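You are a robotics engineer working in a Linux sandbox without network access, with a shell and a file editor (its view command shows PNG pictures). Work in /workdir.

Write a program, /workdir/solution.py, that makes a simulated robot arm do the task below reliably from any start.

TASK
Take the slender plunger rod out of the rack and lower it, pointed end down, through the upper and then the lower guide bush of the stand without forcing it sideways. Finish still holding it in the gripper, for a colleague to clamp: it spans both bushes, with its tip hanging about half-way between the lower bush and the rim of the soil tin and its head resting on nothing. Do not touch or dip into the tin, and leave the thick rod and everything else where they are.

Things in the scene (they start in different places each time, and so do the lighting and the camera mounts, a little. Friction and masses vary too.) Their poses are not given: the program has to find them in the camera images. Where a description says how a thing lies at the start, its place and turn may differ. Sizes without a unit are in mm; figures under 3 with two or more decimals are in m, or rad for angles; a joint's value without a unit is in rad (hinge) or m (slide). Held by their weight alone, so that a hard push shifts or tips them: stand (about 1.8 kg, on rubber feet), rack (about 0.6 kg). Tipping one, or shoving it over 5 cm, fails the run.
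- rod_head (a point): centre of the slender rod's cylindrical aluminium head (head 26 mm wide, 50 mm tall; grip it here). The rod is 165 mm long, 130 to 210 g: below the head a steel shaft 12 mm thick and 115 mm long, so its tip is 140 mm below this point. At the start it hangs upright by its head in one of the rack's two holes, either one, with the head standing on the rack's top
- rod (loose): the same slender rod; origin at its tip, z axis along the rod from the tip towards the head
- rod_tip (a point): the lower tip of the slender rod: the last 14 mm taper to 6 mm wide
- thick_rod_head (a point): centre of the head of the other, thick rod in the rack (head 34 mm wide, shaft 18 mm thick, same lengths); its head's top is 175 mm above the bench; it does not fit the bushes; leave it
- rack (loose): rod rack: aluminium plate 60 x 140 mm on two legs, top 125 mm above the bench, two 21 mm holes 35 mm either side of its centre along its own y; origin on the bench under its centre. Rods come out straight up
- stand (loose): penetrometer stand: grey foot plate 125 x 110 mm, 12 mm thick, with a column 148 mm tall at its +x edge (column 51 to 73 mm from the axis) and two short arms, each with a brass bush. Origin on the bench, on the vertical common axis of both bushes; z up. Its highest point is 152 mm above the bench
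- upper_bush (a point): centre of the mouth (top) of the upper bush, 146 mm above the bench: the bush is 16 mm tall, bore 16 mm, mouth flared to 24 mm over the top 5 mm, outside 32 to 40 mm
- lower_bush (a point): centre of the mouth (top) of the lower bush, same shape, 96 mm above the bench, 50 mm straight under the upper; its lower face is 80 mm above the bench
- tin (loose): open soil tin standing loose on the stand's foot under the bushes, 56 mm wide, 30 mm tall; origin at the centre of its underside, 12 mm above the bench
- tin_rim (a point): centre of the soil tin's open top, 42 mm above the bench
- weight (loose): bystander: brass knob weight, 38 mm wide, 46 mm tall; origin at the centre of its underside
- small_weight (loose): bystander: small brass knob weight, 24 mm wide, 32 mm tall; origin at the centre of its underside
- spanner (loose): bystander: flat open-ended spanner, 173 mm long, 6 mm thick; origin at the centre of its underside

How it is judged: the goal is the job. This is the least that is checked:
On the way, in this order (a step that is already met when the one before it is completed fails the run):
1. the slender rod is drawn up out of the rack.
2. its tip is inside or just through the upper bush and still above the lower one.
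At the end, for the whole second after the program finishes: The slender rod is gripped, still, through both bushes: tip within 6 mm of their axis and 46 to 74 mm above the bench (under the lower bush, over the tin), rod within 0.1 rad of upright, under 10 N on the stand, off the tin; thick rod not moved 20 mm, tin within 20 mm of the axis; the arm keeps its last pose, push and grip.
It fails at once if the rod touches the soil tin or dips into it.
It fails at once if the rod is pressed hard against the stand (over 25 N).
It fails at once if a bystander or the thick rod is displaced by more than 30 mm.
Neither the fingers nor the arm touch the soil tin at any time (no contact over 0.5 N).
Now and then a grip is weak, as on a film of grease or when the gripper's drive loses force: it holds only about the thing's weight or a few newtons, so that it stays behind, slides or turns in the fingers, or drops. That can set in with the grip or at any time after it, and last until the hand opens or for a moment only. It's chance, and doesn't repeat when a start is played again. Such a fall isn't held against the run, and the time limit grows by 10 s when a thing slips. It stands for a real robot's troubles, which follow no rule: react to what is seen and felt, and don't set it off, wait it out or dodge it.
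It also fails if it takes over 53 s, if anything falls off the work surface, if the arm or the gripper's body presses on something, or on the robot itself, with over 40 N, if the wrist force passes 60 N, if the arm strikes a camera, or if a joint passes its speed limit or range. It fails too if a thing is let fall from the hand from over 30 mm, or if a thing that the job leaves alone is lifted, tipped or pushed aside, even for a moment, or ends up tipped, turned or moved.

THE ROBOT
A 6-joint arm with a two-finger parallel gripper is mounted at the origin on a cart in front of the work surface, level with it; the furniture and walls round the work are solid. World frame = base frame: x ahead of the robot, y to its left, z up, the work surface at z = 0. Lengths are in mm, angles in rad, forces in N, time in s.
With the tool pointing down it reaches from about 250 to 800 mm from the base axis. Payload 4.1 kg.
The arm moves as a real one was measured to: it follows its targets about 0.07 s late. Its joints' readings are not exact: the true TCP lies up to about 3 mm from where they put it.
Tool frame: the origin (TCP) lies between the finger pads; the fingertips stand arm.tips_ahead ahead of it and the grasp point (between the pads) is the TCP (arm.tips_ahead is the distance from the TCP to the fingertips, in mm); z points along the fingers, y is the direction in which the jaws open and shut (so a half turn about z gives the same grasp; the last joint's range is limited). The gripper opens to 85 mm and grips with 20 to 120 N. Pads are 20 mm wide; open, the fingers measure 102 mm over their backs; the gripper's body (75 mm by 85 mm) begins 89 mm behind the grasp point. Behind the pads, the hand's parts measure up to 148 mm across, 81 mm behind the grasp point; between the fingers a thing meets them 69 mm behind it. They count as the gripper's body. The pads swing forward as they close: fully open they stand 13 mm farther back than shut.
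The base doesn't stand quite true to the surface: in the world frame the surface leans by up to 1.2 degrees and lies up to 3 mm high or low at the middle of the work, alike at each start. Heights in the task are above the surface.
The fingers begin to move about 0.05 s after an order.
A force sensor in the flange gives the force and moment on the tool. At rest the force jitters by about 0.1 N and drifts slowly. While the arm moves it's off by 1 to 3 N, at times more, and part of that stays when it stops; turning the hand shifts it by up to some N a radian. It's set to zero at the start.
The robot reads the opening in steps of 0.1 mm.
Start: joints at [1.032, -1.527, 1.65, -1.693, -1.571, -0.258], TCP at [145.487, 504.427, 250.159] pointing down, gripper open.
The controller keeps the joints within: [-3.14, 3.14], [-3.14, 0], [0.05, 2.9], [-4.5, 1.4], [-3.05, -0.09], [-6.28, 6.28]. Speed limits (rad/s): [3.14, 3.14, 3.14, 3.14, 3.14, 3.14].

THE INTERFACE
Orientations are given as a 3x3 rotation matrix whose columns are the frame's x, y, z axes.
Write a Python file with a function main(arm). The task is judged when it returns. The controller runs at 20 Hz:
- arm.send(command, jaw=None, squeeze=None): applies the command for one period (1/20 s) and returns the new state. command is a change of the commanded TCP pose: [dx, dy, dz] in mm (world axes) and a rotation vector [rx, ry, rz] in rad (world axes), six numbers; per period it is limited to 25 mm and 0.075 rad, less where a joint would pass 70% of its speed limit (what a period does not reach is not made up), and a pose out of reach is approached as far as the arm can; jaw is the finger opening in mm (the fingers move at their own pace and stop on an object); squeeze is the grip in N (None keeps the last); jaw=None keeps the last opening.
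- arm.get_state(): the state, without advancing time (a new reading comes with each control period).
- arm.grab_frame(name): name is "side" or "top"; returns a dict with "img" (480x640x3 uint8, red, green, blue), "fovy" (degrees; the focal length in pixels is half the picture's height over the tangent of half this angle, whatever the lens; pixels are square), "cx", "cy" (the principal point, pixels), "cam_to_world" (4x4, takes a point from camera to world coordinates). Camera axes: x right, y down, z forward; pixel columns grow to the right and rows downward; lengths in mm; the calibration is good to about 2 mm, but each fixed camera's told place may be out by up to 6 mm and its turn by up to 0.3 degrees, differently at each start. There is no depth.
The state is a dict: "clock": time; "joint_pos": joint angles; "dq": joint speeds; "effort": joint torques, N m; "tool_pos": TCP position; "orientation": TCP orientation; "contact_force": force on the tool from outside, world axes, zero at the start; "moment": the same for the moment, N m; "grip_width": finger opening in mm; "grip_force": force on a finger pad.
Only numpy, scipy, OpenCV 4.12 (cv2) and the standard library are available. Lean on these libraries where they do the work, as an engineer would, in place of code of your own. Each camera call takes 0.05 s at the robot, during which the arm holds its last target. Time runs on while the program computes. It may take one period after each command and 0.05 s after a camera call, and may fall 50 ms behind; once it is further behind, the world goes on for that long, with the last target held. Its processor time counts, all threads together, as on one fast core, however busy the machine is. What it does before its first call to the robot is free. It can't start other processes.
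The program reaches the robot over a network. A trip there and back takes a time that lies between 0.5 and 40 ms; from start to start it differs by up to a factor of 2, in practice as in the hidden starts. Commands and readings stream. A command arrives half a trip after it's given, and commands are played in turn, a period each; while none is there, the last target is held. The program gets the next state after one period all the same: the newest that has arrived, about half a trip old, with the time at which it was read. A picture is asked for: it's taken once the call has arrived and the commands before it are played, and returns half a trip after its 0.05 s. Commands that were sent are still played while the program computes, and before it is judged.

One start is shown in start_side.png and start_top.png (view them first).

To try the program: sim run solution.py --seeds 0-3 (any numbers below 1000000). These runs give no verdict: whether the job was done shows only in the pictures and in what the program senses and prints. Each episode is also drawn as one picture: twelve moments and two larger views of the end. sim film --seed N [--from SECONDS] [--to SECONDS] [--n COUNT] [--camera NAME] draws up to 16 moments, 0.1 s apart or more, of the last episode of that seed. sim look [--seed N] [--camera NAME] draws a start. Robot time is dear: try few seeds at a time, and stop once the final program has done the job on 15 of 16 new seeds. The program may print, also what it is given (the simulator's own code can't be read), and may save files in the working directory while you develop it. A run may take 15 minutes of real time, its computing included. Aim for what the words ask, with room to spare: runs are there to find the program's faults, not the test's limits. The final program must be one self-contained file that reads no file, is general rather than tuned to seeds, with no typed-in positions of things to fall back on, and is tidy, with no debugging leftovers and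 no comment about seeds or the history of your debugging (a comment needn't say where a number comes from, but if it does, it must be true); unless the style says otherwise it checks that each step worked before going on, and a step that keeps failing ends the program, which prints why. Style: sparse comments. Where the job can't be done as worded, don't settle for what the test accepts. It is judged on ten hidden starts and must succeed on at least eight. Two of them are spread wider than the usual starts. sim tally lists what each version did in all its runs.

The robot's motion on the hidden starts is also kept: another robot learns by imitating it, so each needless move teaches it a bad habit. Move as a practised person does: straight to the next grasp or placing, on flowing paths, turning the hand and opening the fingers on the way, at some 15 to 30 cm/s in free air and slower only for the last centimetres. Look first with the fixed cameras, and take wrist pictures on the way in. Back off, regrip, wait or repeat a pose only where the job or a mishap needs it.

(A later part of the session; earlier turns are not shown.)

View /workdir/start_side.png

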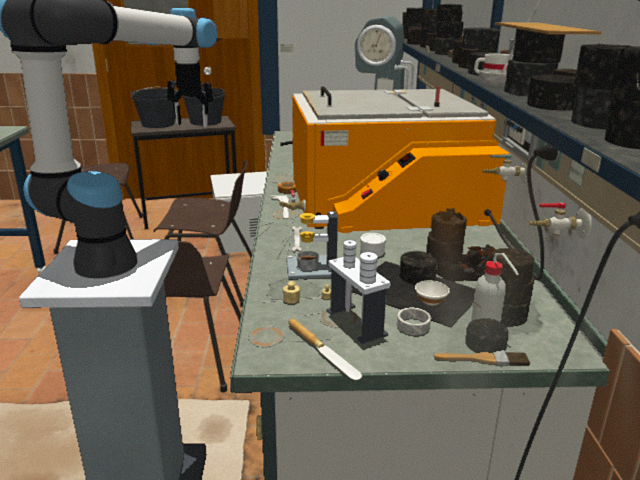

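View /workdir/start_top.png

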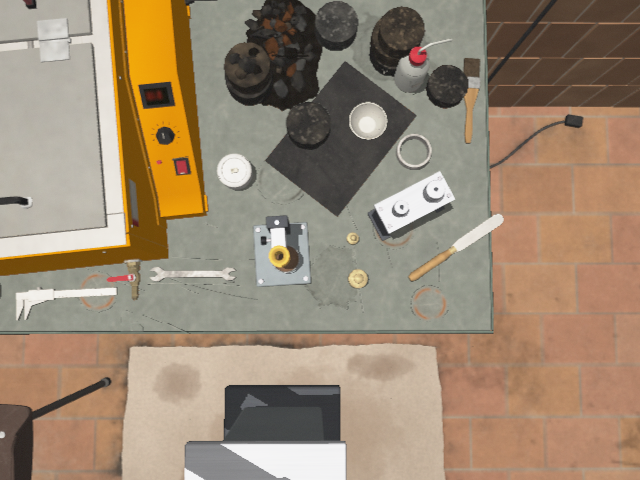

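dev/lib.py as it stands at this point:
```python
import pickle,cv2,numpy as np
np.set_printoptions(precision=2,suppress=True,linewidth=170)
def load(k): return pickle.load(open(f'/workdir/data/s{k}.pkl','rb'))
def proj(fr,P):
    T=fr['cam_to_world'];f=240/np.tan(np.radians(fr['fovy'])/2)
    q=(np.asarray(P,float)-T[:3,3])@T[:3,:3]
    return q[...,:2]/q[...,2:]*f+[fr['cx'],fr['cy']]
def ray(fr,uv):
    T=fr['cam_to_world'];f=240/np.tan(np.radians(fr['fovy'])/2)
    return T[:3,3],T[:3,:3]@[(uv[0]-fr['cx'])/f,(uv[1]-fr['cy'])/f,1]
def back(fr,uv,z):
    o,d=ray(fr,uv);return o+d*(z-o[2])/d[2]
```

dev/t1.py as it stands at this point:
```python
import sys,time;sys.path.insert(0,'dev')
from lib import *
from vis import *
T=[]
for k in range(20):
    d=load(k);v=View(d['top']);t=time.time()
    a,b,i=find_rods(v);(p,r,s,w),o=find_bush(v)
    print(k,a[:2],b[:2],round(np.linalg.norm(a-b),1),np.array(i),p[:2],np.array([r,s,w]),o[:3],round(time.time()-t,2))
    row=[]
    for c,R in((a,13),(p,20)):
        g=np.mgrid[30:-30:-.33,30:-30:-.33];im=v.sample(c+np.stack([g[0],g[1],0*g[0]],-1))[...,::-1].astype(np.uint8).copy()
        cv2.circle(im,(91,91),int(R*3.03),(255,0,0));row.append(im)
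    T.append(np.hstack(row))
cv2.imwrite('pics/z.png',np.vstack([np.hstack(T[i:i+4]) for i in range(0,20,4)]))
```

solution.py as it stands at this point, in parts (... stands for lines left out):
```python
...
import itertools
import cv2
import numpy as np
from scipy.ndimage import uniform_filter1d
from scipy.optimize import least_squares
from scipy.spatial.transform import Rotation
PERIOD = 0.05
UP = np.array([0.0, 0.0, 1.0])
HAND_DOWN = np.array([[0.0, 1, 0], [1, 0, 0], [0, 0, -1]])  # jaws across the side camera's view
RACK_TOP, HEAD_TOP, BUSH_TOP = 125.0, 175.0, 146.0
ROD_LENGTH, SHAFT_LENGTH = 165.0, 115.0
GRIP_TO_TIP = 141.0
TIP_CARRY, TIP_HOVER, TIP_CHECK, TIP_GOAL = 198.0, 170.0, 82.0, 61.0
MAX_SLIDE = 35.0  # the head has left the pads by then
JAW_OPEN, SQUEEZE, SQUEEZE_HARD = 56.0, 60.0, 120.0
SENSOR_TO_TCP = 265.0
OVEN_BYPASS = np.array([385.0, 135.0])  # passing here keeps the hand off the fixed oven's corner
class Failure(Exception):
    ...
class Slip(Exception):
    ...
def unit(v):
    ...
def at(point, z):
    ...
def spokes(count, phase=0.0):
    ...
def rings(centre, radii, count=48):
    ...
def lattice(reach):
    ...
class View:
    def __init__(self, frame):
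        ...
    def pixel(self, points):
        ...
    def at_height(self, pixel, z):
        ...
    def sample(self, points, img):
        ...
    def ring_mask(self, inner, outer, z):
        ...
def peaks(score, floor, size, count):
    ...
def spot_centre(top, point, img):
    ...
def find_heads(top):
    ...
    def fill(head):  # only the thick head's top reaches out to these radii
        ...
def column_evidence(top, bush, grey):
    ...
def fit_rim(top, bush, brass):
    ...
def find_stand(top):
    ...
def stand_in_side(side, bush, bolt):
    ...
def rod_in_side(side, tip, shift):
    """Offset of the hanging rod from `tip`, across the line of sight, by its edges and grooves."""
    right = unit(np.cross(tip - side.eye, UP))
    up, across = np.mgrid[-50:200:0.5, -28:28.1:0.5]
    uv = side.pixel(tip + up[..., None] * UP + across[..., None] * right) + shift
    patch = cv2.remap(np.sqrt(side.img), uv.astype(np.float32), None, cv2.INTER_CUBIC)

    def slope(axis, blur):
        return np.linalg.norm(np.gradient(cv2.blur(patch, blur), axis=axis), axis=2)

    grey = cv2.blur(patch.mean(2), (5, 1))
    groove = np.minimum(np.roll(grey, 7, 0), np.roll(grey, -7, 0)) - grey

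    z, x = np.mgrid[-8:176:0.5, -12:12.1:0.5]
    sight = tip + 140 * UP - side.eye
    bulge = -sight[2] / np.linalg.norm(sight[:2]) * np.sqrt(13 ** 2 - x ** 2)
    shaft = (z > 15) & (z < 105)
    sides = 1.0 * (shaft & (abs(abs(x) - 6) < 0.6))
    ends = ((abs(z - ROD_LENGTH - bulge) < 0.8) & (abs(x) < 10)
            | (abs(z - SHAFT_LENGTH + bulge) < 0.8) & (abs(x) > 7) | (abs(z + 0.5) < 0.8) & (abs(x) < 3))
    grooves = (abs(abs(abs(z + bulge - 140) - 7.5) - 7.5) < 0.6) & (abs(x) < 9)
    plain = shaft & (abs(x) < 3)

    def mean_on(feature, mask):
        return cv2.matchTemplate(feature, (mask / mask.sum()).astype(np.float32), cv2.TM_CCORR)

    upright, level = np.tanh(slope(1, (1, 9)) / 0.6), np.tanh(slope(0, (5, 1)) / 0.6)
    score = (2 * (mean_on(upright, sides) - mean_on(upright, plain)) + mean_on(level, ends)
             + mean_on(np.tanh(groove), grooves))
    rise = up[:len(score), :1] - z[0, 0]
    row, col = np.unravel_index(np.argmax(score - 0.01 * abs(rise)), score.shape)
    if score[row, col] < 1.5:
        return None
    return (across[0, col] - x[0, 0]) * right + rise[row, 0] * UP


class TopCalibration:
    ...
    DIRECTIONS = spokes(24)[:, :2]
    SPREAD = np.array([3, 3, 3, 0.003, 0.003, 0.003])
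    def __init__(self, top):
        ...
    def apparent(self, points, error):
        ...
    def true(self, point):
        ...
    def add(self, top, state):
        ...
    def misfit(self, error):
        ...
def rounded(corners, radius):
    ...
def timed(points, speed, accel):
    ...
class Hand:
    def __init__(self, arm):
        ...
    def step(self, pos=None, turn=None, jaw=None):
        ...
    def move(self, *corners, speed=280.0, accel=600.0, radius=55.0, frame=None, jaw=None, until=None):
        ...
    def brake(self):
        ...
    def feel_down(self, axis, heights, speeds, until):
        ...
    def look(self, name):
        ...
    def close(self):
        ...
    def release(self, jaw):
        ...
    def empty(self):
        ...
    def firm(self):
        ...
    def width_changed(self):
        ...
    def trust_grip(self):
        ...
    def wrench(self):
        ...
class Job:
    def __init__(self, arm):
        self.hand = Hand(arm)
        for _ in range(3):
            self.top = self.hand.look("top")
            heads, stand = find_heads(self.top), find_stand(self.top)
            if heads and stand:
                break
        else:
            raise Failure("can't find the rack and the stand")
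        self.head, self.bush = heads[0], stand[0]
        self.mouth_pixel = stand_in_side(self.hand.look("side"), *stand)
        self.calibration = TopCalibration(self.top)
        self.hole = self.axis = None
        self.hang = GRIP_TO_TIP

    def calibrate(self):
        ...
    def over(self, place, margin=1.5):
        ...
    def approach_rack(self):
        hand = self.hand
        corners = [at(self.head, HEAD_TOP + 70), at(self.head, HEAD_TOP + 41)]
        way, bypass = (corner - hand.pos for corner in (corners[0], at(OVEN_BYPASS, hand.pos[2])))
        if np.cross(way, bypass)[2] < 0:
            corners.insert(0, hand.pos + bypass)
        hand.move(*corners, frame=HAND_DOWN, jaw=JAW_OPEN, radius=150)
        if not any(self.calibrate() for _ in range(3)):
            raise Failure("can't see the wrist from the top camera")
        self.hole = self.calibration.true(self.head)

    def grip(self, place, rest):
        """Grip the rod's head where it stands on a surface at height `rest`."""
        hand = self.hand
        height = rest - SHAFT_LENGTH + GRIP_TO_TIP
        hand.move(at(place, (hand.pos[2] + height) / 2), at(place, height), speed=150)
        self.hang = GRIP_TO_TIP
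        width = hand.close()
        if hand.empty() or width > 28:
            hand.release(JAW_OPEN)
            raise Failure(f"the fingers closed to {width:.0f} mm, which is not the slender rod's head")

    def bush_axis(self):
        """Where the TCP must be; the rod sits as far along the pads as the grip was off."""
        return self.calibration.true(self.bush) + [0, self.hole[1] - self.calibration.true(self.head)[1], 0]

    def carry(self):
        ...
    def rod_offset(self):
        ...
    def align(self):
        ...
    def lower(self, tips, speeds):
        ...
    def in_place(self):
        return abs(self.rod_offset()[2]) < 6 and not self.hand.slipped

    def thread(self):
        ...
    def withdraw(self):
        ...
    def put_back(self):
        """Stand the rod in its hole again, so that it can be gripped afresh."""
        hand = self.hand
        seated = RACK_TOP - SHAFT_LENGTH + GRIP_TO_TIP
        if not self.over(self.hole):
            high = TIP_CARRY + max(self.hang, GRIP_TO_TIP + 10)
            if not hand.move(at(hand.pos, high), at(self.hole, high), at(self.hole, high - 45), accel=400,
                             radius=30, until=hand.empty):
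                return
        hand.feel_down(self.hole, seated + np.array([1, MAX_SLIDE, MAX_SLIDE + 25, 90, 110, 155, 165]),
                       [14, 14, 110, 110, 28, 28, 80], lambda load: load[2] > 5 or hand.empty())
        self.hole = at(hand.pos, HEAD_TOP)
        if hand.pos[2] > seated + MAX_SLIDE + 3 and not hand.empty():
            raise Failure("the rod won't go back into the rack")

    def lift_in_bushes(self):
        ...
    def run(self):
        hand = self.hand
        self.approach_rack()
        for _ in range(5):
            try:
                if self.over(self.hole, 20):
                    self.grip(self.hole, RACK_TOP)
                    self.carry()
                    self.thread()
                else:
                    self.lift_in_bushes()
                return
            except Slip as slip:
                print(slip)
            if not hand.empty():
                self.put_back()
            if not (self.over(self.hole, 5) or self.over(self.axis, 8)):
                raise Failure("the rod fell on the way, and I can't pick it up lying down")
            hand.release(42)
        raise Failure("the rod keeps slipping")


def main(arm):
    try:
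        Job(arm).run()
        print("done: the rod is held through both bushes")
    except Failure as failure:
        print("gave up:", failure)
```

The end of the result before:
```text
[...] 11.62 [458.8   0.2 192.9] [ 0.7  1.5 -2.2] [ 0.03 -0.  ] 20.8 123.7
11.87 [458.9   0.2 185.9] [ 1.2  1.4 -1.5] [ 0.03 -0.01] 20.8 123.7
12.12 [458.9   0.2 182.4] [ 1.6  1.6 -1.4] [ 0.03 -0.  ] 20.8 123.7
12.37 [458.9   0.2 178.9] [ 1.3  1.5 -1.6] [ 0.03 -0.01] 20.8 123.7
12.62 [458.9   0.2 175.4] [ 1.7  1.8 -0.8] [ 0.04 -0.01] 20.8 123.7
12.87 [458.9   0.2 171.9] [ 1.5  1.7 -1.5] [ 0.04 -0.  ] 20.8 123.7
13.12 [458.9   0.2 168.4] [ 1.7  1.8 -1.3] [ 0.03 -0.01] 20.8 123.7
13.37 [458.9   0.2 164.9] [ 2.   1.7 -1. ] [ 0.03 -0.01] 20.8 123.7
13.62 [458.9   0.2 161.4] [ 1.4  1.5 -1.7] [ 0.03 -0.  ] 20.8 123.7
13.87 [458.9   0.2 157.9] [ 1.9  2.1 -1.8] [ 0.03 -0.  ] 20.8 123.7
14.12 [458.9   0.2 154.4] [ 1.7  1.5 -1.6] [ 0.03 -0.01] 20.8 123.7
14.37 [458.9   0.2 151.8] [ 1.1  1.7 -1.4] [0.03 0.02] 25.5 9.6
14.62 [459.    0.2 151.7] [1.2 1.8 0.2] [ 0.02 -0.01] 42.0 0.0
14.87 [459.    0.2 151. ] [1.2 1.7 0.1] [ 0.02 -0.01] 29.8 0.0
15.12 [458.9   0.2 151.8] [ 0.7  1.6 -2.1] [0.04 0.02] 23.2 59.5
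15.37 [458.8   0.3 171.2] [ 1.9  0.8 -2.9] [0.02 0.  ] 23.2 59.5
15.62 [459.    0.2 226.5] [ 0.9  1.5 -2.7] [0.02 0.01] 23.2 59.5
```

```bash
cd /workdir; python3 - <<'E'
s=open('solution.py').read()
s=s.replace("self.hole = self.axis = None","self.aim = self.hole = self.axis = None")
s=s.replace("        self.hole = self.calibration.true(self.head)\n","        self.aim = self.calibration.true(self.head)\n        self.hole = self.aim.copy()\n")
s=s.replace("[0, self.hole[1] - self.cal","[0, self.aim[1] - self.cal")
s=s.replace('''        hand.move(at(place, (hand.pos[2] + height) / 2), at(place, height), speed=150)
''','''        if np.linalg.norm(at(place, height) - hand.pos) > 2:
            hand.move(at(place, (hand.pos[2] + height) / 2), at(place, height), speed=150)
        else:
            place[:2] = hand.pos[:2]
''').replace('''        else:
            place[:2] = hand.pos[:2]
''','')
s=s.replace('''        self.approach_rack()
        for _ in range(5):
            try:
                if self.over(self.hole, 20):''','''        self.approach_rack()
        in_rack = True
        for _ in range(5):
            try:
                if in_rack:''')
s=s.replace('''            if not (self.over(self.hole, 5) or self.over(self.axis, 8)):
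''','''            in_rack = self.over(self.hole, 5)
            if not (in_rack or self.over(self.axis, 8)):
''')
s=s.replace('''        return abs(self.rod_offset()[2]) < 6 and not self.hand.slipped
''','''        self.offset = self.rod_offset()
        return abs(self.offset[2]) < 6 and not self.hand.slipped
''').replace("self.aim = self.hole = self.axis = None","self.aim = self.hole = self.axis = self.offset = None")
s=s.replace('''        Job(arm).run()
        print("done: the rod is held through both bushes")
''','''        job = Job(arm)
        job.run()
        print(f"done: tip {TIP_GOAL + job.offset[2]:.0f} mm above the bench, {job.offset[0]:+.1f} mm off the axis in x")
''')
s=s.replace('''        self.hole = at(hand.pos, HEAD_TOP)
        if hand.pos''','''        self.hole = at(hand.pos, HEAD_TOP)
        if hand.pos''')
s=s.replace('''            self.top = self.hand.look("top")
            heads, stand = find_heads(self.top), find_stand(self.top)''','''            top = self.hand.look("top")
            heads, stand = find_heads(top), find_stand(top)''').replace("TopCalibration(self.top)","TopCalibration(top)")
open('solution.py','w').write(s)
E
sed -n '1,32p;255,600p' solution.py; sim tally
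```

```text
"""Draw the slender rod from its rack and hold it through both guide bushes. Units: mm, N, s."""
import itertools

import cv2
import numpy as np
from scipy.ndimage import uniform_filter1d
from scipy.optimize import least_squares
from scipy.spatial.transform import Rotation

PERIOD = 0.05
UP = np.array([0.0, 0.0, 1.0])
HAND_DOWN = np.array([[0.0, 1, 0], [1, 0, 0], [0, 0, -1]])  # jaws across the side camera's view

RACK_TOP, HEAD_TOP, BUSH_TOP = 125.0, 175.0, 146.0
ROD_LENGTH, SHAFT_LENGTH = 165.0, 115.0
GRIP_TO_TIP = 141.0
TIP_CARRY, TIP_HOVER, TIP_CHECK, TIP_GOAL = 198.0, 170.0, 82.0, 61.0
MAX_SLIDE = 35.0  # the head has left the pads by then
JAW_OPEN, SQUEEZE, SQUEEZE_HARD = 56.0, 60.0, 120.0
SENSOR_TO_TCP = 265.0
OVEN_BYPASS = np.array([385.0, 135.0])  # passing here keeps the hand off the fixed oven's corner


class Failure(Exception):
    pass


class Slip(Exception):
    pass


def unit(v):
        directions = self.DIRECTIONS[np.all((extremes > 10) & (extremes < np.subtract(top.img.shape[1::-1], 10)), 1)]
        if len(directions) < 8:
            return False

        middle = np.round(expected.mean(0))
        blueness = (top.img[..., 2] - top.img[..., 0]) / (top.img[..., 2] + 20)
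        zoom = cv2.warpAffine(blueness, np.column_stack([3 * np.eye(2), 180 - 3 * middle]), (361, 361))
        mask = cv2.morphologyEx((zoom > 0.17).astype(np.uint8), cv2.MORPH_OPEN, np.ones((7, 7)))
        for outline in cv2.findContours(mask, cv2.RETR_EXTERNAL, cv2.CHAIN_APPROX_NONE)[0]:
            seen = (((outline[:, 0] - 180) / 3 + middle) @ directions.T).max(0)
            gap = seen - (expected @ directions.T).max(0)
            shift, residual = np.linalg.lstsq(directions, gap)[:2]
            if np.linalg.norm(shift) < 20 and residual.sum() < 2 * len(gap):
                self.sightings.append((cap, directions, seen))
                self.error = least_squares(self.misfit, self.error, x_scale=self.SPREAD).x
                return True
        return False

    def misfit(self, error):
        gaps = [(self.top.pixel(self.apparent(cap, error)) @ directions.T).max(0) - seen
                for cap, directions, seen in self.sightings]
        return np.append(np.concatenate(gaps) / 1.5, error / self.SPREAD)


# Motion

def rounded(corners, radius):
    """Dense polyline through the first and last corner, with the others rounded off."""
    u = np.linspace(0, 1, 30)[:, None]
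    points = [corners[0]]
    for before, corner, after in zip(corners, corners[1:], corners[2:]):
        ends = []
        for other in (before, after):
            gap = np.linalg.norm(other - corner)
            share = 1 if other is corners[0] or other is corners[-1] else 0.5
            ends.append(corner + (other - corner) * min(radius / max(gap, 1e-6), share))
        points.extend((1 - u) ** 2 * ends[0] + 2 * u * (1 - u) * corner + u ** 2 * ends[1])
    return np.array(points + [corners[-1]])


def timed(points, speed, accel):
    """Positions and shares of the way, one per period, from rest to rest."""
    knots = np.append(0, np.cumsum(np.linalg.norm(np.diff(points, axis=0), axis=1) + 1e-6))
    way, pitch = np.linspace(0, knots[-1], 300, retstep=True)
    path = np.stack([np.interp(way, knots, axis) for axis in points.T], -1)
    bend = np.linalg.norm(np.gradient(np.gradient(path, pitch, axis=0), pitch, axis=0), axis=1)
    limit = np.minimum(speed ** 2, accel / (uniform_filter1d(bend, 7) + 1e-6))
    limit[[0, -1]] = 0
    pace = np.sqrt((limit + 2 * accel * abs(way[:, None] - way)).min(1))
    clock = np.append(0, np.cumsum(2 * pitch / (pace[1:] + pace[:-1])))
    done = np.interp(np.arange(-PERIOD, clock[-1] + 3 * PERIOD, PERIOD), clock, way)
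    done = uniform_filter1d(done, 4, mode="nearest")[1:]
    done[-1] = way[-1]
    return np.stack([np.interp(done, way, axis) for axis in path.T], -1), done / way[-1]


class Hand:
    def __init__(self, arm):
        self.arm = arm
        self.state = arm.get_state()
        self.pos = np.array(self.state["tool_pos"], float)
        self.turn = Rotation.from_matrix(self.state["orientation"])
        self.stride = np.zeros(3)
        self.squeeze = SQUEEZE
        self.held_width = None
        self.slipped = False

    def step(self, pos=None, turn=None, jaw=None):
        pos = self.pos if pos is None else pos
        turn = self.turn if turn is None else turn
        self.stride = pos - self.pos
        command = np.append(self.stride, (turn * self.turn.inv()).as_rotvec())
        self.state = self.arm.send(command, jaw, self.squeeze)
        self.pos, self.turn = pos, turn
        if self.held_width is not None and (not self.firm() or self.width_changed()):
            self.slipped, self.squeeze = True, SQUEEZE_HARD

    def move(self, *corners, speed=280.0, accel=600.0, radius=55.0, frame=None, jaw=None, until=None):
        """Follow a flowing path; False if `until` cut it short."""
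        first, force = self.turn, self.wrench()[:3]
        swing = np.zeros(3) if frame is None else (Rotation.from_matrix(frame) * first.inv()).as_rotvec()
        for pos, share in zip(*timed(rounded([self.pos, *corners], radius), speed, accel)):
            self.step(pos, Rotation.from_rotvec(swing * share) * first, jaw)
            if np.linalg.norm(self.wrench()[:3] - force) > 20:
                self.step(self.state["tool_pos"] - self.stride)
                raise Failure("ran into something on the way")
            if until and until():
                self.brake()
                return False
        return True

    def brake(self):
        stride = self.stride
        for share in np.linspace(1, 0, int(np.linalg.norm(stride) / 3.5) + 2)[1:]:
            self.step(self.pos + share * stride)

    def feel_down(self, axis, heights, speeds, until):
        """Lower the TCP to heights[0], giving way to sideways contact; False if it stops short.

        The sideways force is read from the wrist moment, which is far less noisy. `axis` is updated."""
        zero, speed, trail = self.wrench(), -self.stride[2] / PERIOD, []
        while self.pos[2] > heights[0] + 1e-3:
            load = self.wrench() - zero
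            push = np.array([-load[4], load[3], 0]) * 1000 / (SENSOR_TO_TCP + 0.8 * GRIP_TO_TIP)
            size = np.linalg.norm(push)
            if size > 0.3:
                axis += push * min(0.2, 0.6 / size)
            ease = np.clip(1.2 - size / 2.5 - max(load[2] - 3, 0) / 2, 0, 1)
            speed = min(speed + 15, ease * np.interp(self.pos[2], heights, speeds))
            slide = at(axis - self.pos, 0)
            target = self.pos + slide / max(1, np.linalg.norm(slide) / 0.8)
            target[2] = max(heights[0], target[2] - speed * PERIOD)
            if load[2] > 5:
                target[2] = max(target[2], self.state["tool_pos"][2] + 0.1)
            self.step(target)
            trail.append(target[2])
            if until(load) or (len(trail) > 16 and min(trail[:-16]) - min(trail) < 0.7):
                return False
        return True

    def look(self, name):
        view = View(self.arm.grab_frame(name))
        self.state = self.arm.get_state()
        return view

    def close(self):
        for _ in range(30):
            width = self.state["grip_width"]
            self.step(jaw=0)
            if abs(self.state["grip_width"] - width) < 0.3 and (self.state["grip_force"] > 1 or width < 3):
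                break
        self.held_width = self.state["grip_width"]
        return self.held_width

    def release(self, jaw):
        self.held_width, self.slipped, self.squeeze = None, False, SQUEEZE
        for _ in range(15):
            self.step(jaw=jaw)
            if self.state["grip_width"] > jaw - 6:
                break

    def empty(self):
        return self.state["grip_width"] < 15

    def firm(self):
        return self.state["grip_force"] > 0.88 * self.squeeze and not self.empty()

    def width_changed(self):
        return abs(self.state["grip_width"] - self.held_width) > 0.45

    def trust_grip(self):
        self.held_width, self.slipped = self.state["grip_width"], False

    def wrench(self):
        return np.append(self.state["contact_force"], self.state["moment"])


# The job

class Job:
    def __init__(self, arm):
        self.hand = Hand(arm)
        for _ in range(3):
            top = self.hand.look("top")
            heads, stand = find_heads(top), find_stand(top)
            if heads and stand:
                break
        else:
            raise Failure("can't find the rack and the stand")
        self.head, self.bush = heads[0], stand[0]
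        self.mouth_pixel = stand_in_side(self.hand.look("side"), *stand)
        self.calibration = TopCalibration(top)
        self.aim = self.hole = self.axis = self.offset = None
        self.hang = GRIP_TO_TIP

    def calibrate(self):
        return self.calibration.add(self.hand.look("top"), self.hand.state)

    def over(self, place, margin=1.5):
        return np.linalg.norm(at(self.hand.pos - place, 0)) < margin

    def approach_rack(self):
        hand = self.hand
        corners = [at(self.head, HEAD_TOP + 70), at(self.head, HEAD_TOP + 41)]
        way, bypass = (corner - hand.pos for corner in (corners[0], at(OVEN_BYPASS, hand.pos[2])))
        if np.cross(way, bypass)[2] < 0:
            corners.insert(0, hand.pos + bypass)
        hand.move(*corners, frame=HAND_DOWN, jaw=JAW_OPEN, radius=150)
        if not any(self.calibrate() for _ in range(3)):
            raise Failure("can't see the wrist from the top camera")
        self.aim = self.calibration.true(self.head)
        self.hole = self.aim.copy()

    def grip(self, place, rest):
        """Grip the rod's head where it stands on a surface at height `rest`."""
        hand = self.hand
        height = rest - SHAFT_LENGTH + GRIP_TO_TIP
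        if np.linalg.norm(at(place, height) - hand.pos) > 2:
            hand.move(at(place, (hand.pos[2] + height) / 2), at(place, height), speed=150)
        self.hang = GRIP_TO_TIP
        width = hand.close()
        if hand.empty() or width > 28:
            hand.release(JAW_OPEN)
            raise Failure(f"the fingers closed to {width:.0f} mm, which is not the slender rod's head")

    def bush_axis(self):
        """Where the TCP must be; the rod sits as far along the pads as the grip was off."""
        return self.calibration.true(self.bush) + [0, self.aim[1] - self.calibration.true(self.head)[1], 0]

    def carry(self):
        hand, high = self.hand, TIP_CARRY + self.hang
        self.axis = self.bush_axis()
        if not hand.move(at(self.hole, high + 5), at(self.axis, high - 5), at(self.axis, TIP_HOVER + self.hang),
                         until=lambda: hand.empty() or (hand.slipped and self.over(self.hole, 0.1))):
            raise Slip("the grip gave way")
        self.calibrate()
        self.axis = self.bush_axis()

    def rod_offset(self):
        """How far the tip is from where it should hang, against the bush, in the side view."""
        side = self.hand.look("side")
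        tip = self.hand.state["tool_pos"] - self.hang * UP
        offset = rod_in_side(side, tip, self.mouth_pixel - side.pixel(at(self.axis, BUSH_TOP)))
        if offset is not None and abs(offset[0]) < 8:
            return offset
        if self.hand.slipped:
            raise Slip("can't see where the rod has slid to")
        print("no clear side view of the rod: going by feel")
        return np.zeros(3)

    def align(self):
        offset = self.rod_offset()
        self.hang -= offset[2]
        self.axis -= at(offset, 0)
        if not self.hand.firm() or abs(self.hang - GRIP_TO_TIP) > 16:
            raise Slip("the grip is too poor for threading")
        self.hand.trust_grip()

    def lower(self, tips, speeds):
        hand = self.hand
        return hand.feel_down(self.axis, np.add(tips, self.hang), speeds, lambda load: hand.slipped)

    def in_place(self):
        self.offset = self.rod_offset()
        return abs(self.offset[2]) < 6 and not self.hand.slipped

    def thread(self):
        hand = self.hand
        sidestep = 0
        for _ in range(5):
            self.align()
            if (self.lower([TIP_CHECK, 92, 125, 138, 150, 160], [25, 55, 55, 22, 22, 55])
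                    and abs(self.rod_offset()[2]) < 9
                    and self.lower([TIP_GOAL, TIP_GOAL + 10], [8, 40])
                    and self.in_place()):
                return
            above = hand.pos[2] - self.hang - BUSH_TOP
            missed = above > -9 and not hand.slipped
            print("the tip missed the bore" if missed else "the rod slid or stuck in the bushes")
            self.withdraw()
            if missed:  # the side camera takes an error along y for one in height
                sidestep = -2 * sidestep if abs(sidestep) == 12 else -np.copysign(12, above)
                self.axis[1] += sidestep
        raise Failure("the rod won't go through the bushes")

    def withdraw(self):
        hand = self.hand
        self.axis = at(hand.pos, BUSH_TOP)
        if hand.empty() or not hand.move(at(self.axis, TIP_HOVER + self.hang + 10), speed=150, accel=400,
                                         until=hand.empty):
            raise Slip("the rod fell into the bushes")

    def put_back(self):
        """Stand the rod in its hole again, so that it can be gripped afresh."""
        hand = self.hand
        seated = RACK_TOP - SHAFT_LENGTH + GRIP_TO_TIP
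        if not self.over(self.hole):
            high = TIP_CARRY + max(self.hang, GRIP_TO_TIP + 10)
            if not hand.move(at(hand.pos, high), at(self.hole, high), at(self.hole, high - 45), accel=400,
                             radius=30, until=hand.empty):
                return
        hand.feel_down(self.hole, seated + np.array([1, MAX_SLIDE, MAX_SLIDE + 25, 90, 110, 155, 165]),
                       [14, 14, 110, 110, 28, 28, 80], lambda load: load[2] > 5 or hand.empty())
        self.hole = at(hand.pos, HEAD_TOP)
        if hand.pos[2] > seated + MAX_SLIDE + 3 and not hand.empty():
            raise Failure("the rod won't go back into the rack")

    def lift_in_bushes(self):
        """Raise a rod whose head has come down on the upper bush."""
        hand = self.hand
        self.grip(self.axis, BUSH_TOP)
        hand.move(at(self.axis, TIP_GOAL + self.hang), speed=60)
        if not self.in_place():
            self.withdraw()
            self.thread()

    def run(self):
        hand = self.hand
        self.approach_rack()
        in_rack = True
        for _ in range(5):
            try:
                if in_rack:
                    self.grip(self.hole, RACK_TOP)
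                    self.carry()
                    self.thread()
                else:
                    self.lift_in_bushes()
                return
            except Slip as slip:
                print(slip)
            if not hand.empty():
                self.put_back()
            in_rack = self.over(self.hole, 5)
            if not (in_rack or self.over(self.axis, 8)):
                raise Failure("the rod fell on the way, and I can't pick it up lying down")
            hand.release(42)
        raise Failure("the rod keeps slipping")


def main(arm):
    try:
        job = Job(arm)
        job.run()
        print(f"done: tip {TIP_GOAL + job.offset[2]:.0f} mm above the bench, {job.offset[0]:+.1f} mm off the axis in x")
    except Failure as failure:
        print("gave up:", failure)
version 1, dev/grab.py: 20 runs, on seeds 0-19; peak wrist force 0 N, highest fall 0 mm, largest shift of a thing to be left alone 0 mm
version 2, dev/ex1.py: 3 runs, on seeds 0-2; peak wrist force 19 N, highest fall 0 mm, largest shift of a thing to be left alone 1 mm
version 3, dev/touch.py: 2 runs, on seeds 5,12; peak wrist force 18 N, highest fall 0 mm, largest shift of a thing to be left alone 0 mm
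version 4, dev/w.py: 6 runs, on seeds 2-7; peak wrist force 7 N, highest fall 0 mm, largest shift of a thing to be left alone 0 mm
version 5, dev/w.py: 8 runs, on seeds 8-15; peak wrist force 5 N, highest fall 0 mm, largest shift of a thing to be left alone 0 mm
version 6, dev/w.py: 8 runs, on seeds 0-7; peak wrist force 13 N, highest fall 46 mm, largest shift of a thing to be left alone 1 mm
version 7, dev/w.py: 4 runs, on seeds 0-2,5; peak wrist force 19 N, highest fall 0 mm, largest shift of a thing to be left alone 0 mm
The program as it stands hasn't run.
```

```bash
cd /workdir; python3 - <<'E'
s=open('solution.py').read()
s=s.replace('''        self.pos, self.turn = pos, turn
        if self.held_width''','''        self.pos, self.turn = pos, turn
        self.feel_grip()

    def feel_grip(self):
        """A slip shows as a sagging pad force or a change of the opening."""
        if self.held_width''').replace("or self.width_changed()):",'or abs(self.state["grip_width"] - self.held_width) > 0.45):')
s=s.replace('''    def width_changed(self):
        return abs(self.state["grip_width"] - self.held_width) > 0.45

''','')
s=s.replace('''        self.state = self.arm.get_state()
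        return view''','''        self.state = self.arm.get_state()
        self.feel_grip()
        return view''')
s=s.replace("first, force = self.turn, self.wrench()[:3]","first = self.turn").replace("np.linalg.norm(self.wrench()[:3] - force) > 20",'np.linalg.norm(self.state["contact_force"]) > 25')
open('solution.py','w').write(s)
open('dev/sol_dbg.py','w').write(s.replace("    rise = up[","    global DBG;DBG=score\n    rise = up["))
E
python3 - <<'E'
import sys,glob;sys.path.insert(0,'dev')
from lib import *
import sol_dbg as S
from sol_dbg import *
for f in sorted(glob.glob('data/r0*'))[6:]:
    log,pics=pickle.load(open(f,'rb'));top,side=View(pics[0][1]),View(pics[1][1])
    bush,bolt=find_stand(top);m=stand_in_side(side,bush,bolt);o=[]
    for n,fr,st in pics[2:]:
        if n!='side':continue
        tip=st['tool_pos']-141*UP;r=rod_in_side(View(fr),tip,m-side.pixel(at(tip,146)))
        p=S.DBG.max(1);i=p.argmax();b=p[i];p[max(i-14,0):i+14]=0;o.append('%.2f/%.2f@%d'%(b,b-p.max(),(p.argmax()-i)/2))
    print(f[5:9],*o,sep='   ')
E
```

```text
r006   3.10/0.68@-14   2.82/0.84@-15   2.57/0.87@-14
r007   1.86/0.25@-14   2.12/0.53@-15   1.86/0.47@-15
r008   2.54/0.63@-15   2.04/0.41@-15   2.00/0.36@-15
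r009   3.36/0.74@-15   2.71/0.78@-15   2.63/0.92@15
r010   3.26/0.91@-15   2.80/0.85@15   2.67/0.73@14
r011   2.70/0.61@-15   2.24/0.29@15   2.03/0.27@15
r012   2.92/0.71@-15   2.54/0.72@-15   2.41/0.56@15
r013   2.30/0.43@-15   2.13/0.42@-15   2.17/0.35@15
r014   2.63/0.76@-14   2.22/0.73@-15   2.32/0.50@15
r015   2.61/0.57@-14   2.41/0.81@-15   2.24/0.61@-15
r016   3.23/0.85@-14   2.37/0.56@-15   2.35/0.74@-15
r017   3.22/0.95@-15   2.75/0.94@-14   2.53/0.94@14
r018   3.24/0.56@-14   2.58/0.86@-15   2.39/0.85@-15
r019   3.13/0.84@-15   2.75/0.98@-15   2.39/0.47@15
r020   3.16/0.71@-14   2.81/0.82@-15   2.62/0.76@-15
r021   2.61/0.57@-14   2.59/0.78@-14   2.38/0.63@-14   2.33/0.75@-15
r022   3.23/0.85@-14   2.37/0.58@-15   2.32/0.72@-15
r023   2.67/0.77@-15   2.59/0.82@-15   2.30/0.73@-15   2.29/0.48@15
r024   2.92/0.55@-15   2.88/0.62@-15   2.51/0.47@15   2.25/0.25@15
```

```bash
cd /workdir; sim run solution.py --seeds 100-107 | grep -v printed
```

```text
seed 100: ran (13.19 s, 0.06 s of it while the program computed)
  peaks (forces smoothed over 0.04 s; joint_speed as a share of its limit): {'wrist_N': 3.79, 'joint_speed': 0.31}
    done: tip 62 mm above the bench, +0.0 mm off the axis in x
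seed 101: ran (11.51 s, 0.06 s of it while the program computed)
  peaks (forces smoothed over 0.04 s; joint_speed as a share of its limit): {'wrist_N': 4.03, 'joint_speed': 0.27}
    done: tip 62 mm above the bench, +0.5 mm off the axis in x
seed 102: ran (13.52 s, 0.06 s of it while the program computed)
  peaks (forces smoothed over 0.04 s; joint_speed as a share of its limit): {'wrist_N': 4.69, 'joint_speed': 0.31}
    the grip gave way
    done: tip 60 mm above the bench, +0.0 mm off the axis in x
seed 103: ran (11.52 s, 0.06 s of it while the program computed)
  peaks (forces smoothed over 0.04 s; joint_speed as a share of its limit): {'wrist_N': 4.85, 'joint_speed': 0.3}
    done: tip 62 mm above the bench, +0.5 mm off the axis in x
seed 104: ran (12.56 s, 0.05 s of it while the program computed)
  peaks (forces smoothed over 0.04 s; joint_speed as a share of its limit): {'wrist_N': 4.56, 'joint_speed': 0.3}
    done: tip 61 mm above the bench, +0.0 mm off the axis in x
seed 105: ran (12.42 s, 0.05 s of it while the program computed)
  peaks (forces smoothed over 0.04 s; joint_speed as a share of its limit): {'wrist_N': 4.35, 'joint_speed': 0.28}
    done: tip 62 mm above the bench, -0.5 mm off the axis in x
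seed 106: ran (11.81 s, 0.06 s of it while the program computed)
  peaks (forces smoothed over 0.04 s; joint_speed as a share of its limit): {'wrist_N': 4.51, 'joint_speed': 0.27}
    done: tip 62 mm above the bench, +1.0 mm off the axis in x
seed 107: ran (12.16 s, 0.06 s of it while the program computed)
  peaks (forces smoothed over 0.04 s; joint_speed as a share of its limit): {'wrist_N': 4.48, 'joint_speed': 0.32}
    done: tip 62 mm above the bench, +0.5 mm off the axis in x
seed 100 drawn, picture: /workdir/pics/film_59_100.png
seed 101 drawn, picture: /workdir/pics/film_59_101.png
seed 102 drawn, picture: /workdir/pics/film_59_102.png
seed 103 drawn, picture: /workdir/pics/film_59_103.png
seed 104 drawn, picture: /workdir/pics/film_59_104.png
seed 105 drawn, picture: /workdir/pics/film_59_105.png
seed 106 drawn, picture: /workdir/pics/film_59_106.png
seed 107 drawn, picture: /workdir/pics/film_59_107.png
8 run
```

```bash
cd /workdir; sim run solution.py --seeds 108-115 | grep -v -e printed -e drawn; sim tally | tail -2; python3 - <<'E'
import cv2,glob,numpy as np
T=[]
for k in range(100,116):
    im=cv2.imread(glob.glob(f'pics/film_*_{k}.png')[0]);c=cv2.resize(im[675+90:675+340,600+200:600+390],None,fx=2,fy=2,interpolation=cv2.INTER_CUBIC)
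    cv2.putText(c,str(k),(5,20),0,.7,(0,255,255),2);T.append(c)
cv2.imwrite('pics/z.png',np.vstack([np.hstack(T[i:i+4]) for i in (0,4)]));cv2.imwrite('pics/z2.png',np.vstack([np.hstack(T[i:i+4]) for i in (8,12)]))
E
```

View /workdir/pics/z.png

View /workdir/pics/z2.png

```text
seed 108: ran (12.87 s, 0.05 s of it while the program computed)
  peaks (forces smoothed over 0.04 s; joint_speed as a share of its limit): {'wrist_N': 4.1, 'joint_speed': 0.28}
    done: tip 61 mm above the bench, +0.5 mm off the axis in x
seed 109: ran (11.72 s, 0.05 s of it while the program computed)
  peaks (forces smoothed over 0.04 s; joint_speed as a share of its limit): {'wrist_N': 4.6, 'joint_speed': 0.27}
    done: tip 62 mm above the bench, -0.5 mm off the axis in x
seed 110: ran (13.17 s, 0.06 s of it while the program computed)
  peaks (forces smoothed over 0.04 s; joint_speed as a share of its limit): {'wrist_N': 5.16, 'joint_speed': 0.27}
    the grip gave way
    done: tip 61 mm above the bench, +0.5 mm off the axis in x
seed 111: ran (12.22 s, 0.05 s of it while the program computed)
  peaks (forces smoothed over 0.04 s; joint_speed as a share of its limit): {'wrist_N': 4.6, 'joint_speed': 0.3}
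    done: tip 60 mm above the bench, +0.5 mm off the axis in x
seed 112: ran (13.06 s)
  peaks (forces smoothed over 0.04 s; joint_speed as a share of its limit): {'wrist_N': 4.03, 'joint_speed': 0.31}
    done: tip 61 mm above the bench, +0.0 mm off the axis in x
seed 113: ran (11.47 s, 0.05 s of it while the program computed)
  peaks (forces smoothed over 0.04 s; joint_speed as a share of its limit): {'wrist_N': 4.93, 'joint_speed': 0.29}
    done: tip 61 mm above the bench, -1.0 mm off the axis in x
seed 114: ran (11.6 s, 0.05 s of it while the program computed)
  peaks (forces smoothed over 0.04 s; joint_speed as a share of its limit): {'wrist_N': 4.47, 'joint_speed': 0.27}
    done: tip 62 mm above the bench, +0.0 mm off the axis in x
seed 115: ran (11.85 s, 0.06 s of it while the program computed)
  peaks (forces smoothed over 0.04 s; joint_speed as a share of its limit): {'wrist_N': 4.21, 'joint_speed': 0.27}
    done: tip 61 mm above the bench, +0.0 mm off the axis in x
8 run
version 7, dev/w.py: 4 runs, on seeds 0-2,5; peak wrist force 19 N, highest fall 0 mm, largest shift of a thing to be left alone 0 mm
version 8, solution.py as it stands: 16 runs, on seeds 100-115; peak wrist force 5 N, highest fall 0 mm, largest shift of a thing to be left alone 0 mm
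```

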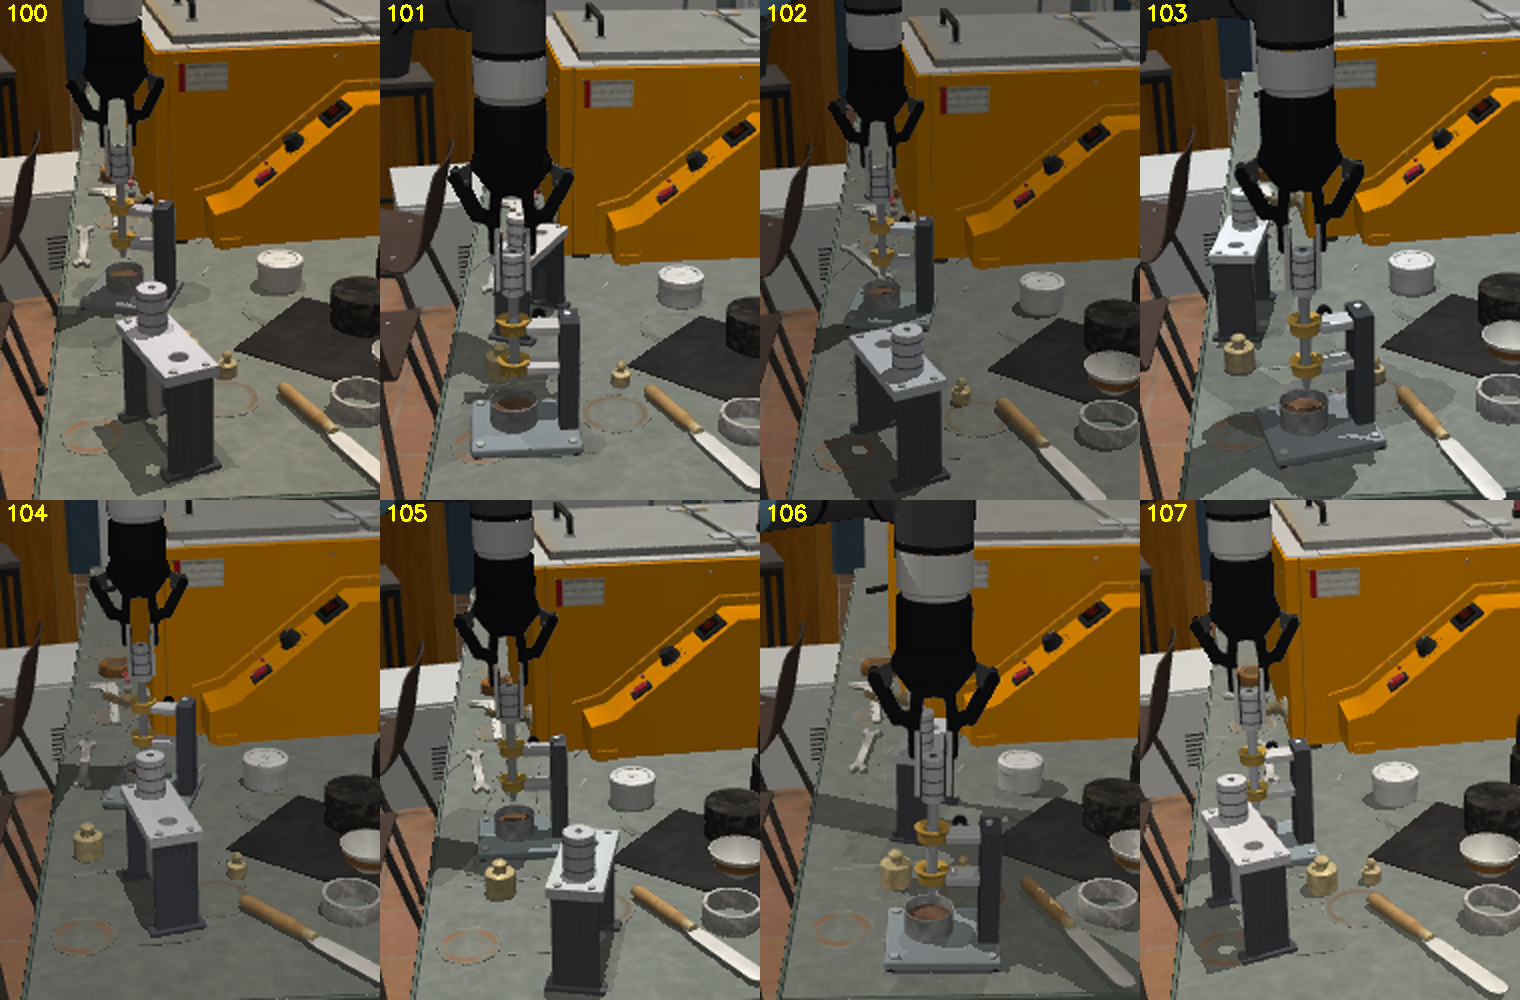

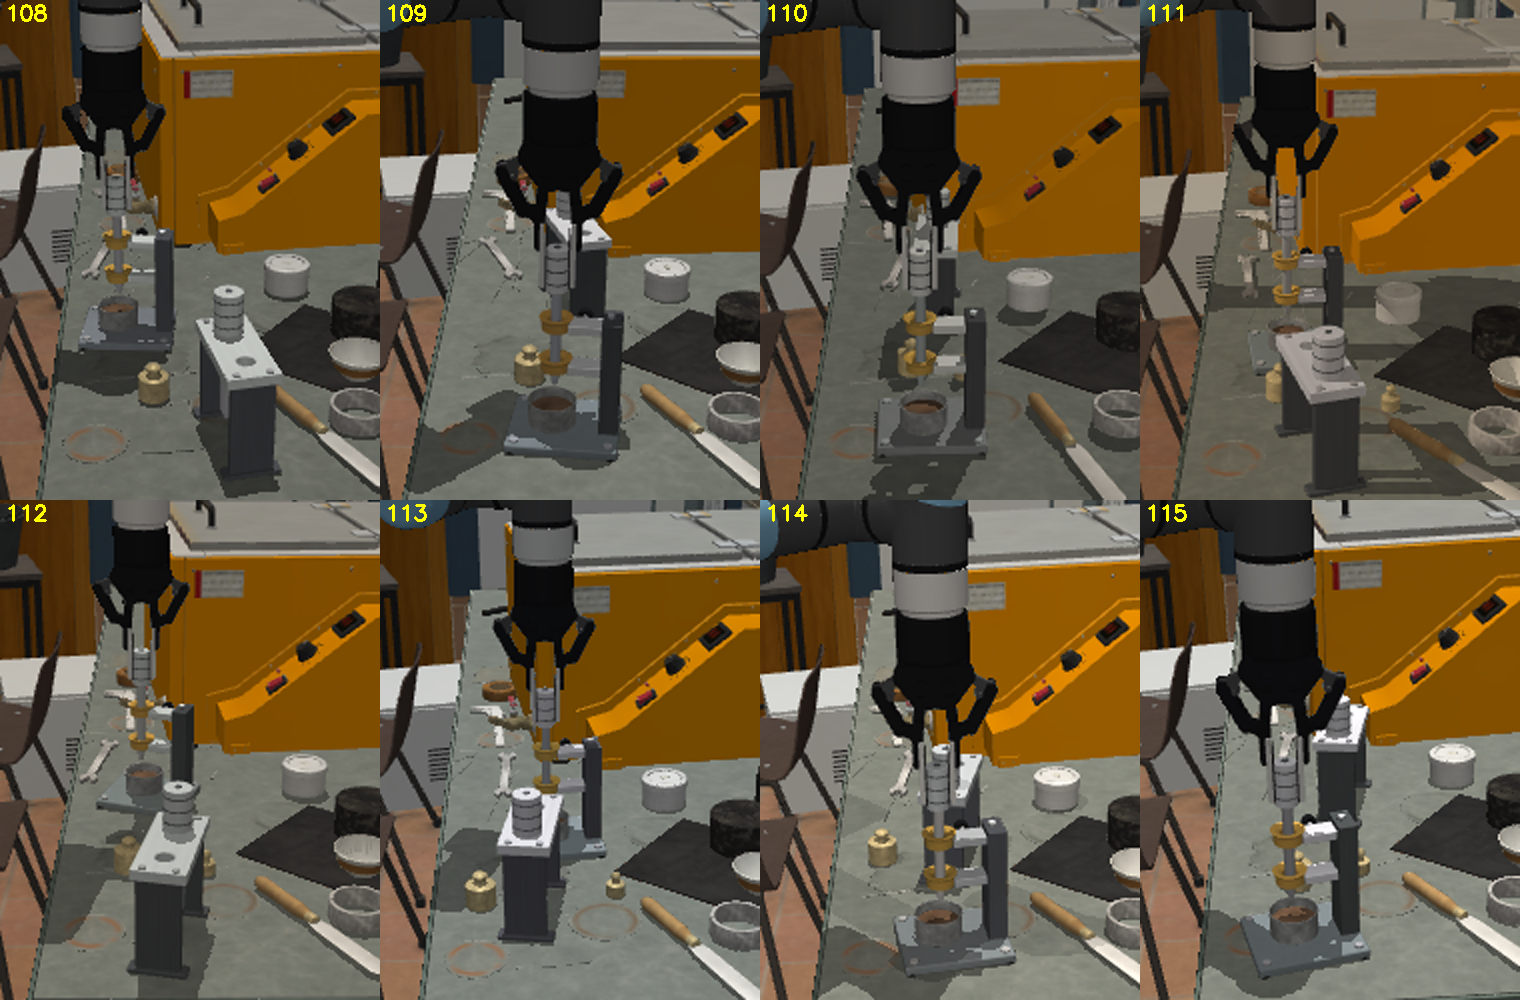

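```bash
cd /workdir; grep -nE "print\(|open\(|DBG|seed|global|#" solution.py; wc -l solution.py; sim tally | tail -1
```

```text
12:HAND_DOWN = np.array([[0.0, 1, 0], [1, 0, 0], [0, 0, -1]])  # jaws across the side camera's view
18:MAX_SLIDE = 35.0  # the head has left the pads by then
21:OVEN_BYPASS = np.array([385.0, 135.0])  # passing here keeps the hand off the fixed oven's corner
53:# Vision
115:    def fill(head):  # only the thick head's top reaches out to these radii
279:# Motion
414:# The job
484:        print("no clear side view of the rod: going by feel")
515:            print("the tip missed the bore" if missed else "the rod slid or stuck in the bushes")
517:            if missed:  # the side camera takes an error along y for one in height
567:                print(slip)
581:        print(f"done: tip {TIP_GOAL + job.offset[2]:.0f} mm above the bench, {job.offset[0]:+.1f} mm off the axis in x")
583:        print("gave up:", failure)
583 solution.py
version 8, solution.py as it stands: 16 runs, on seeds 100-115; peak wrist force 5 N, highest fall 0 mm, largest shift of a thing to be left alone 0 mm
```

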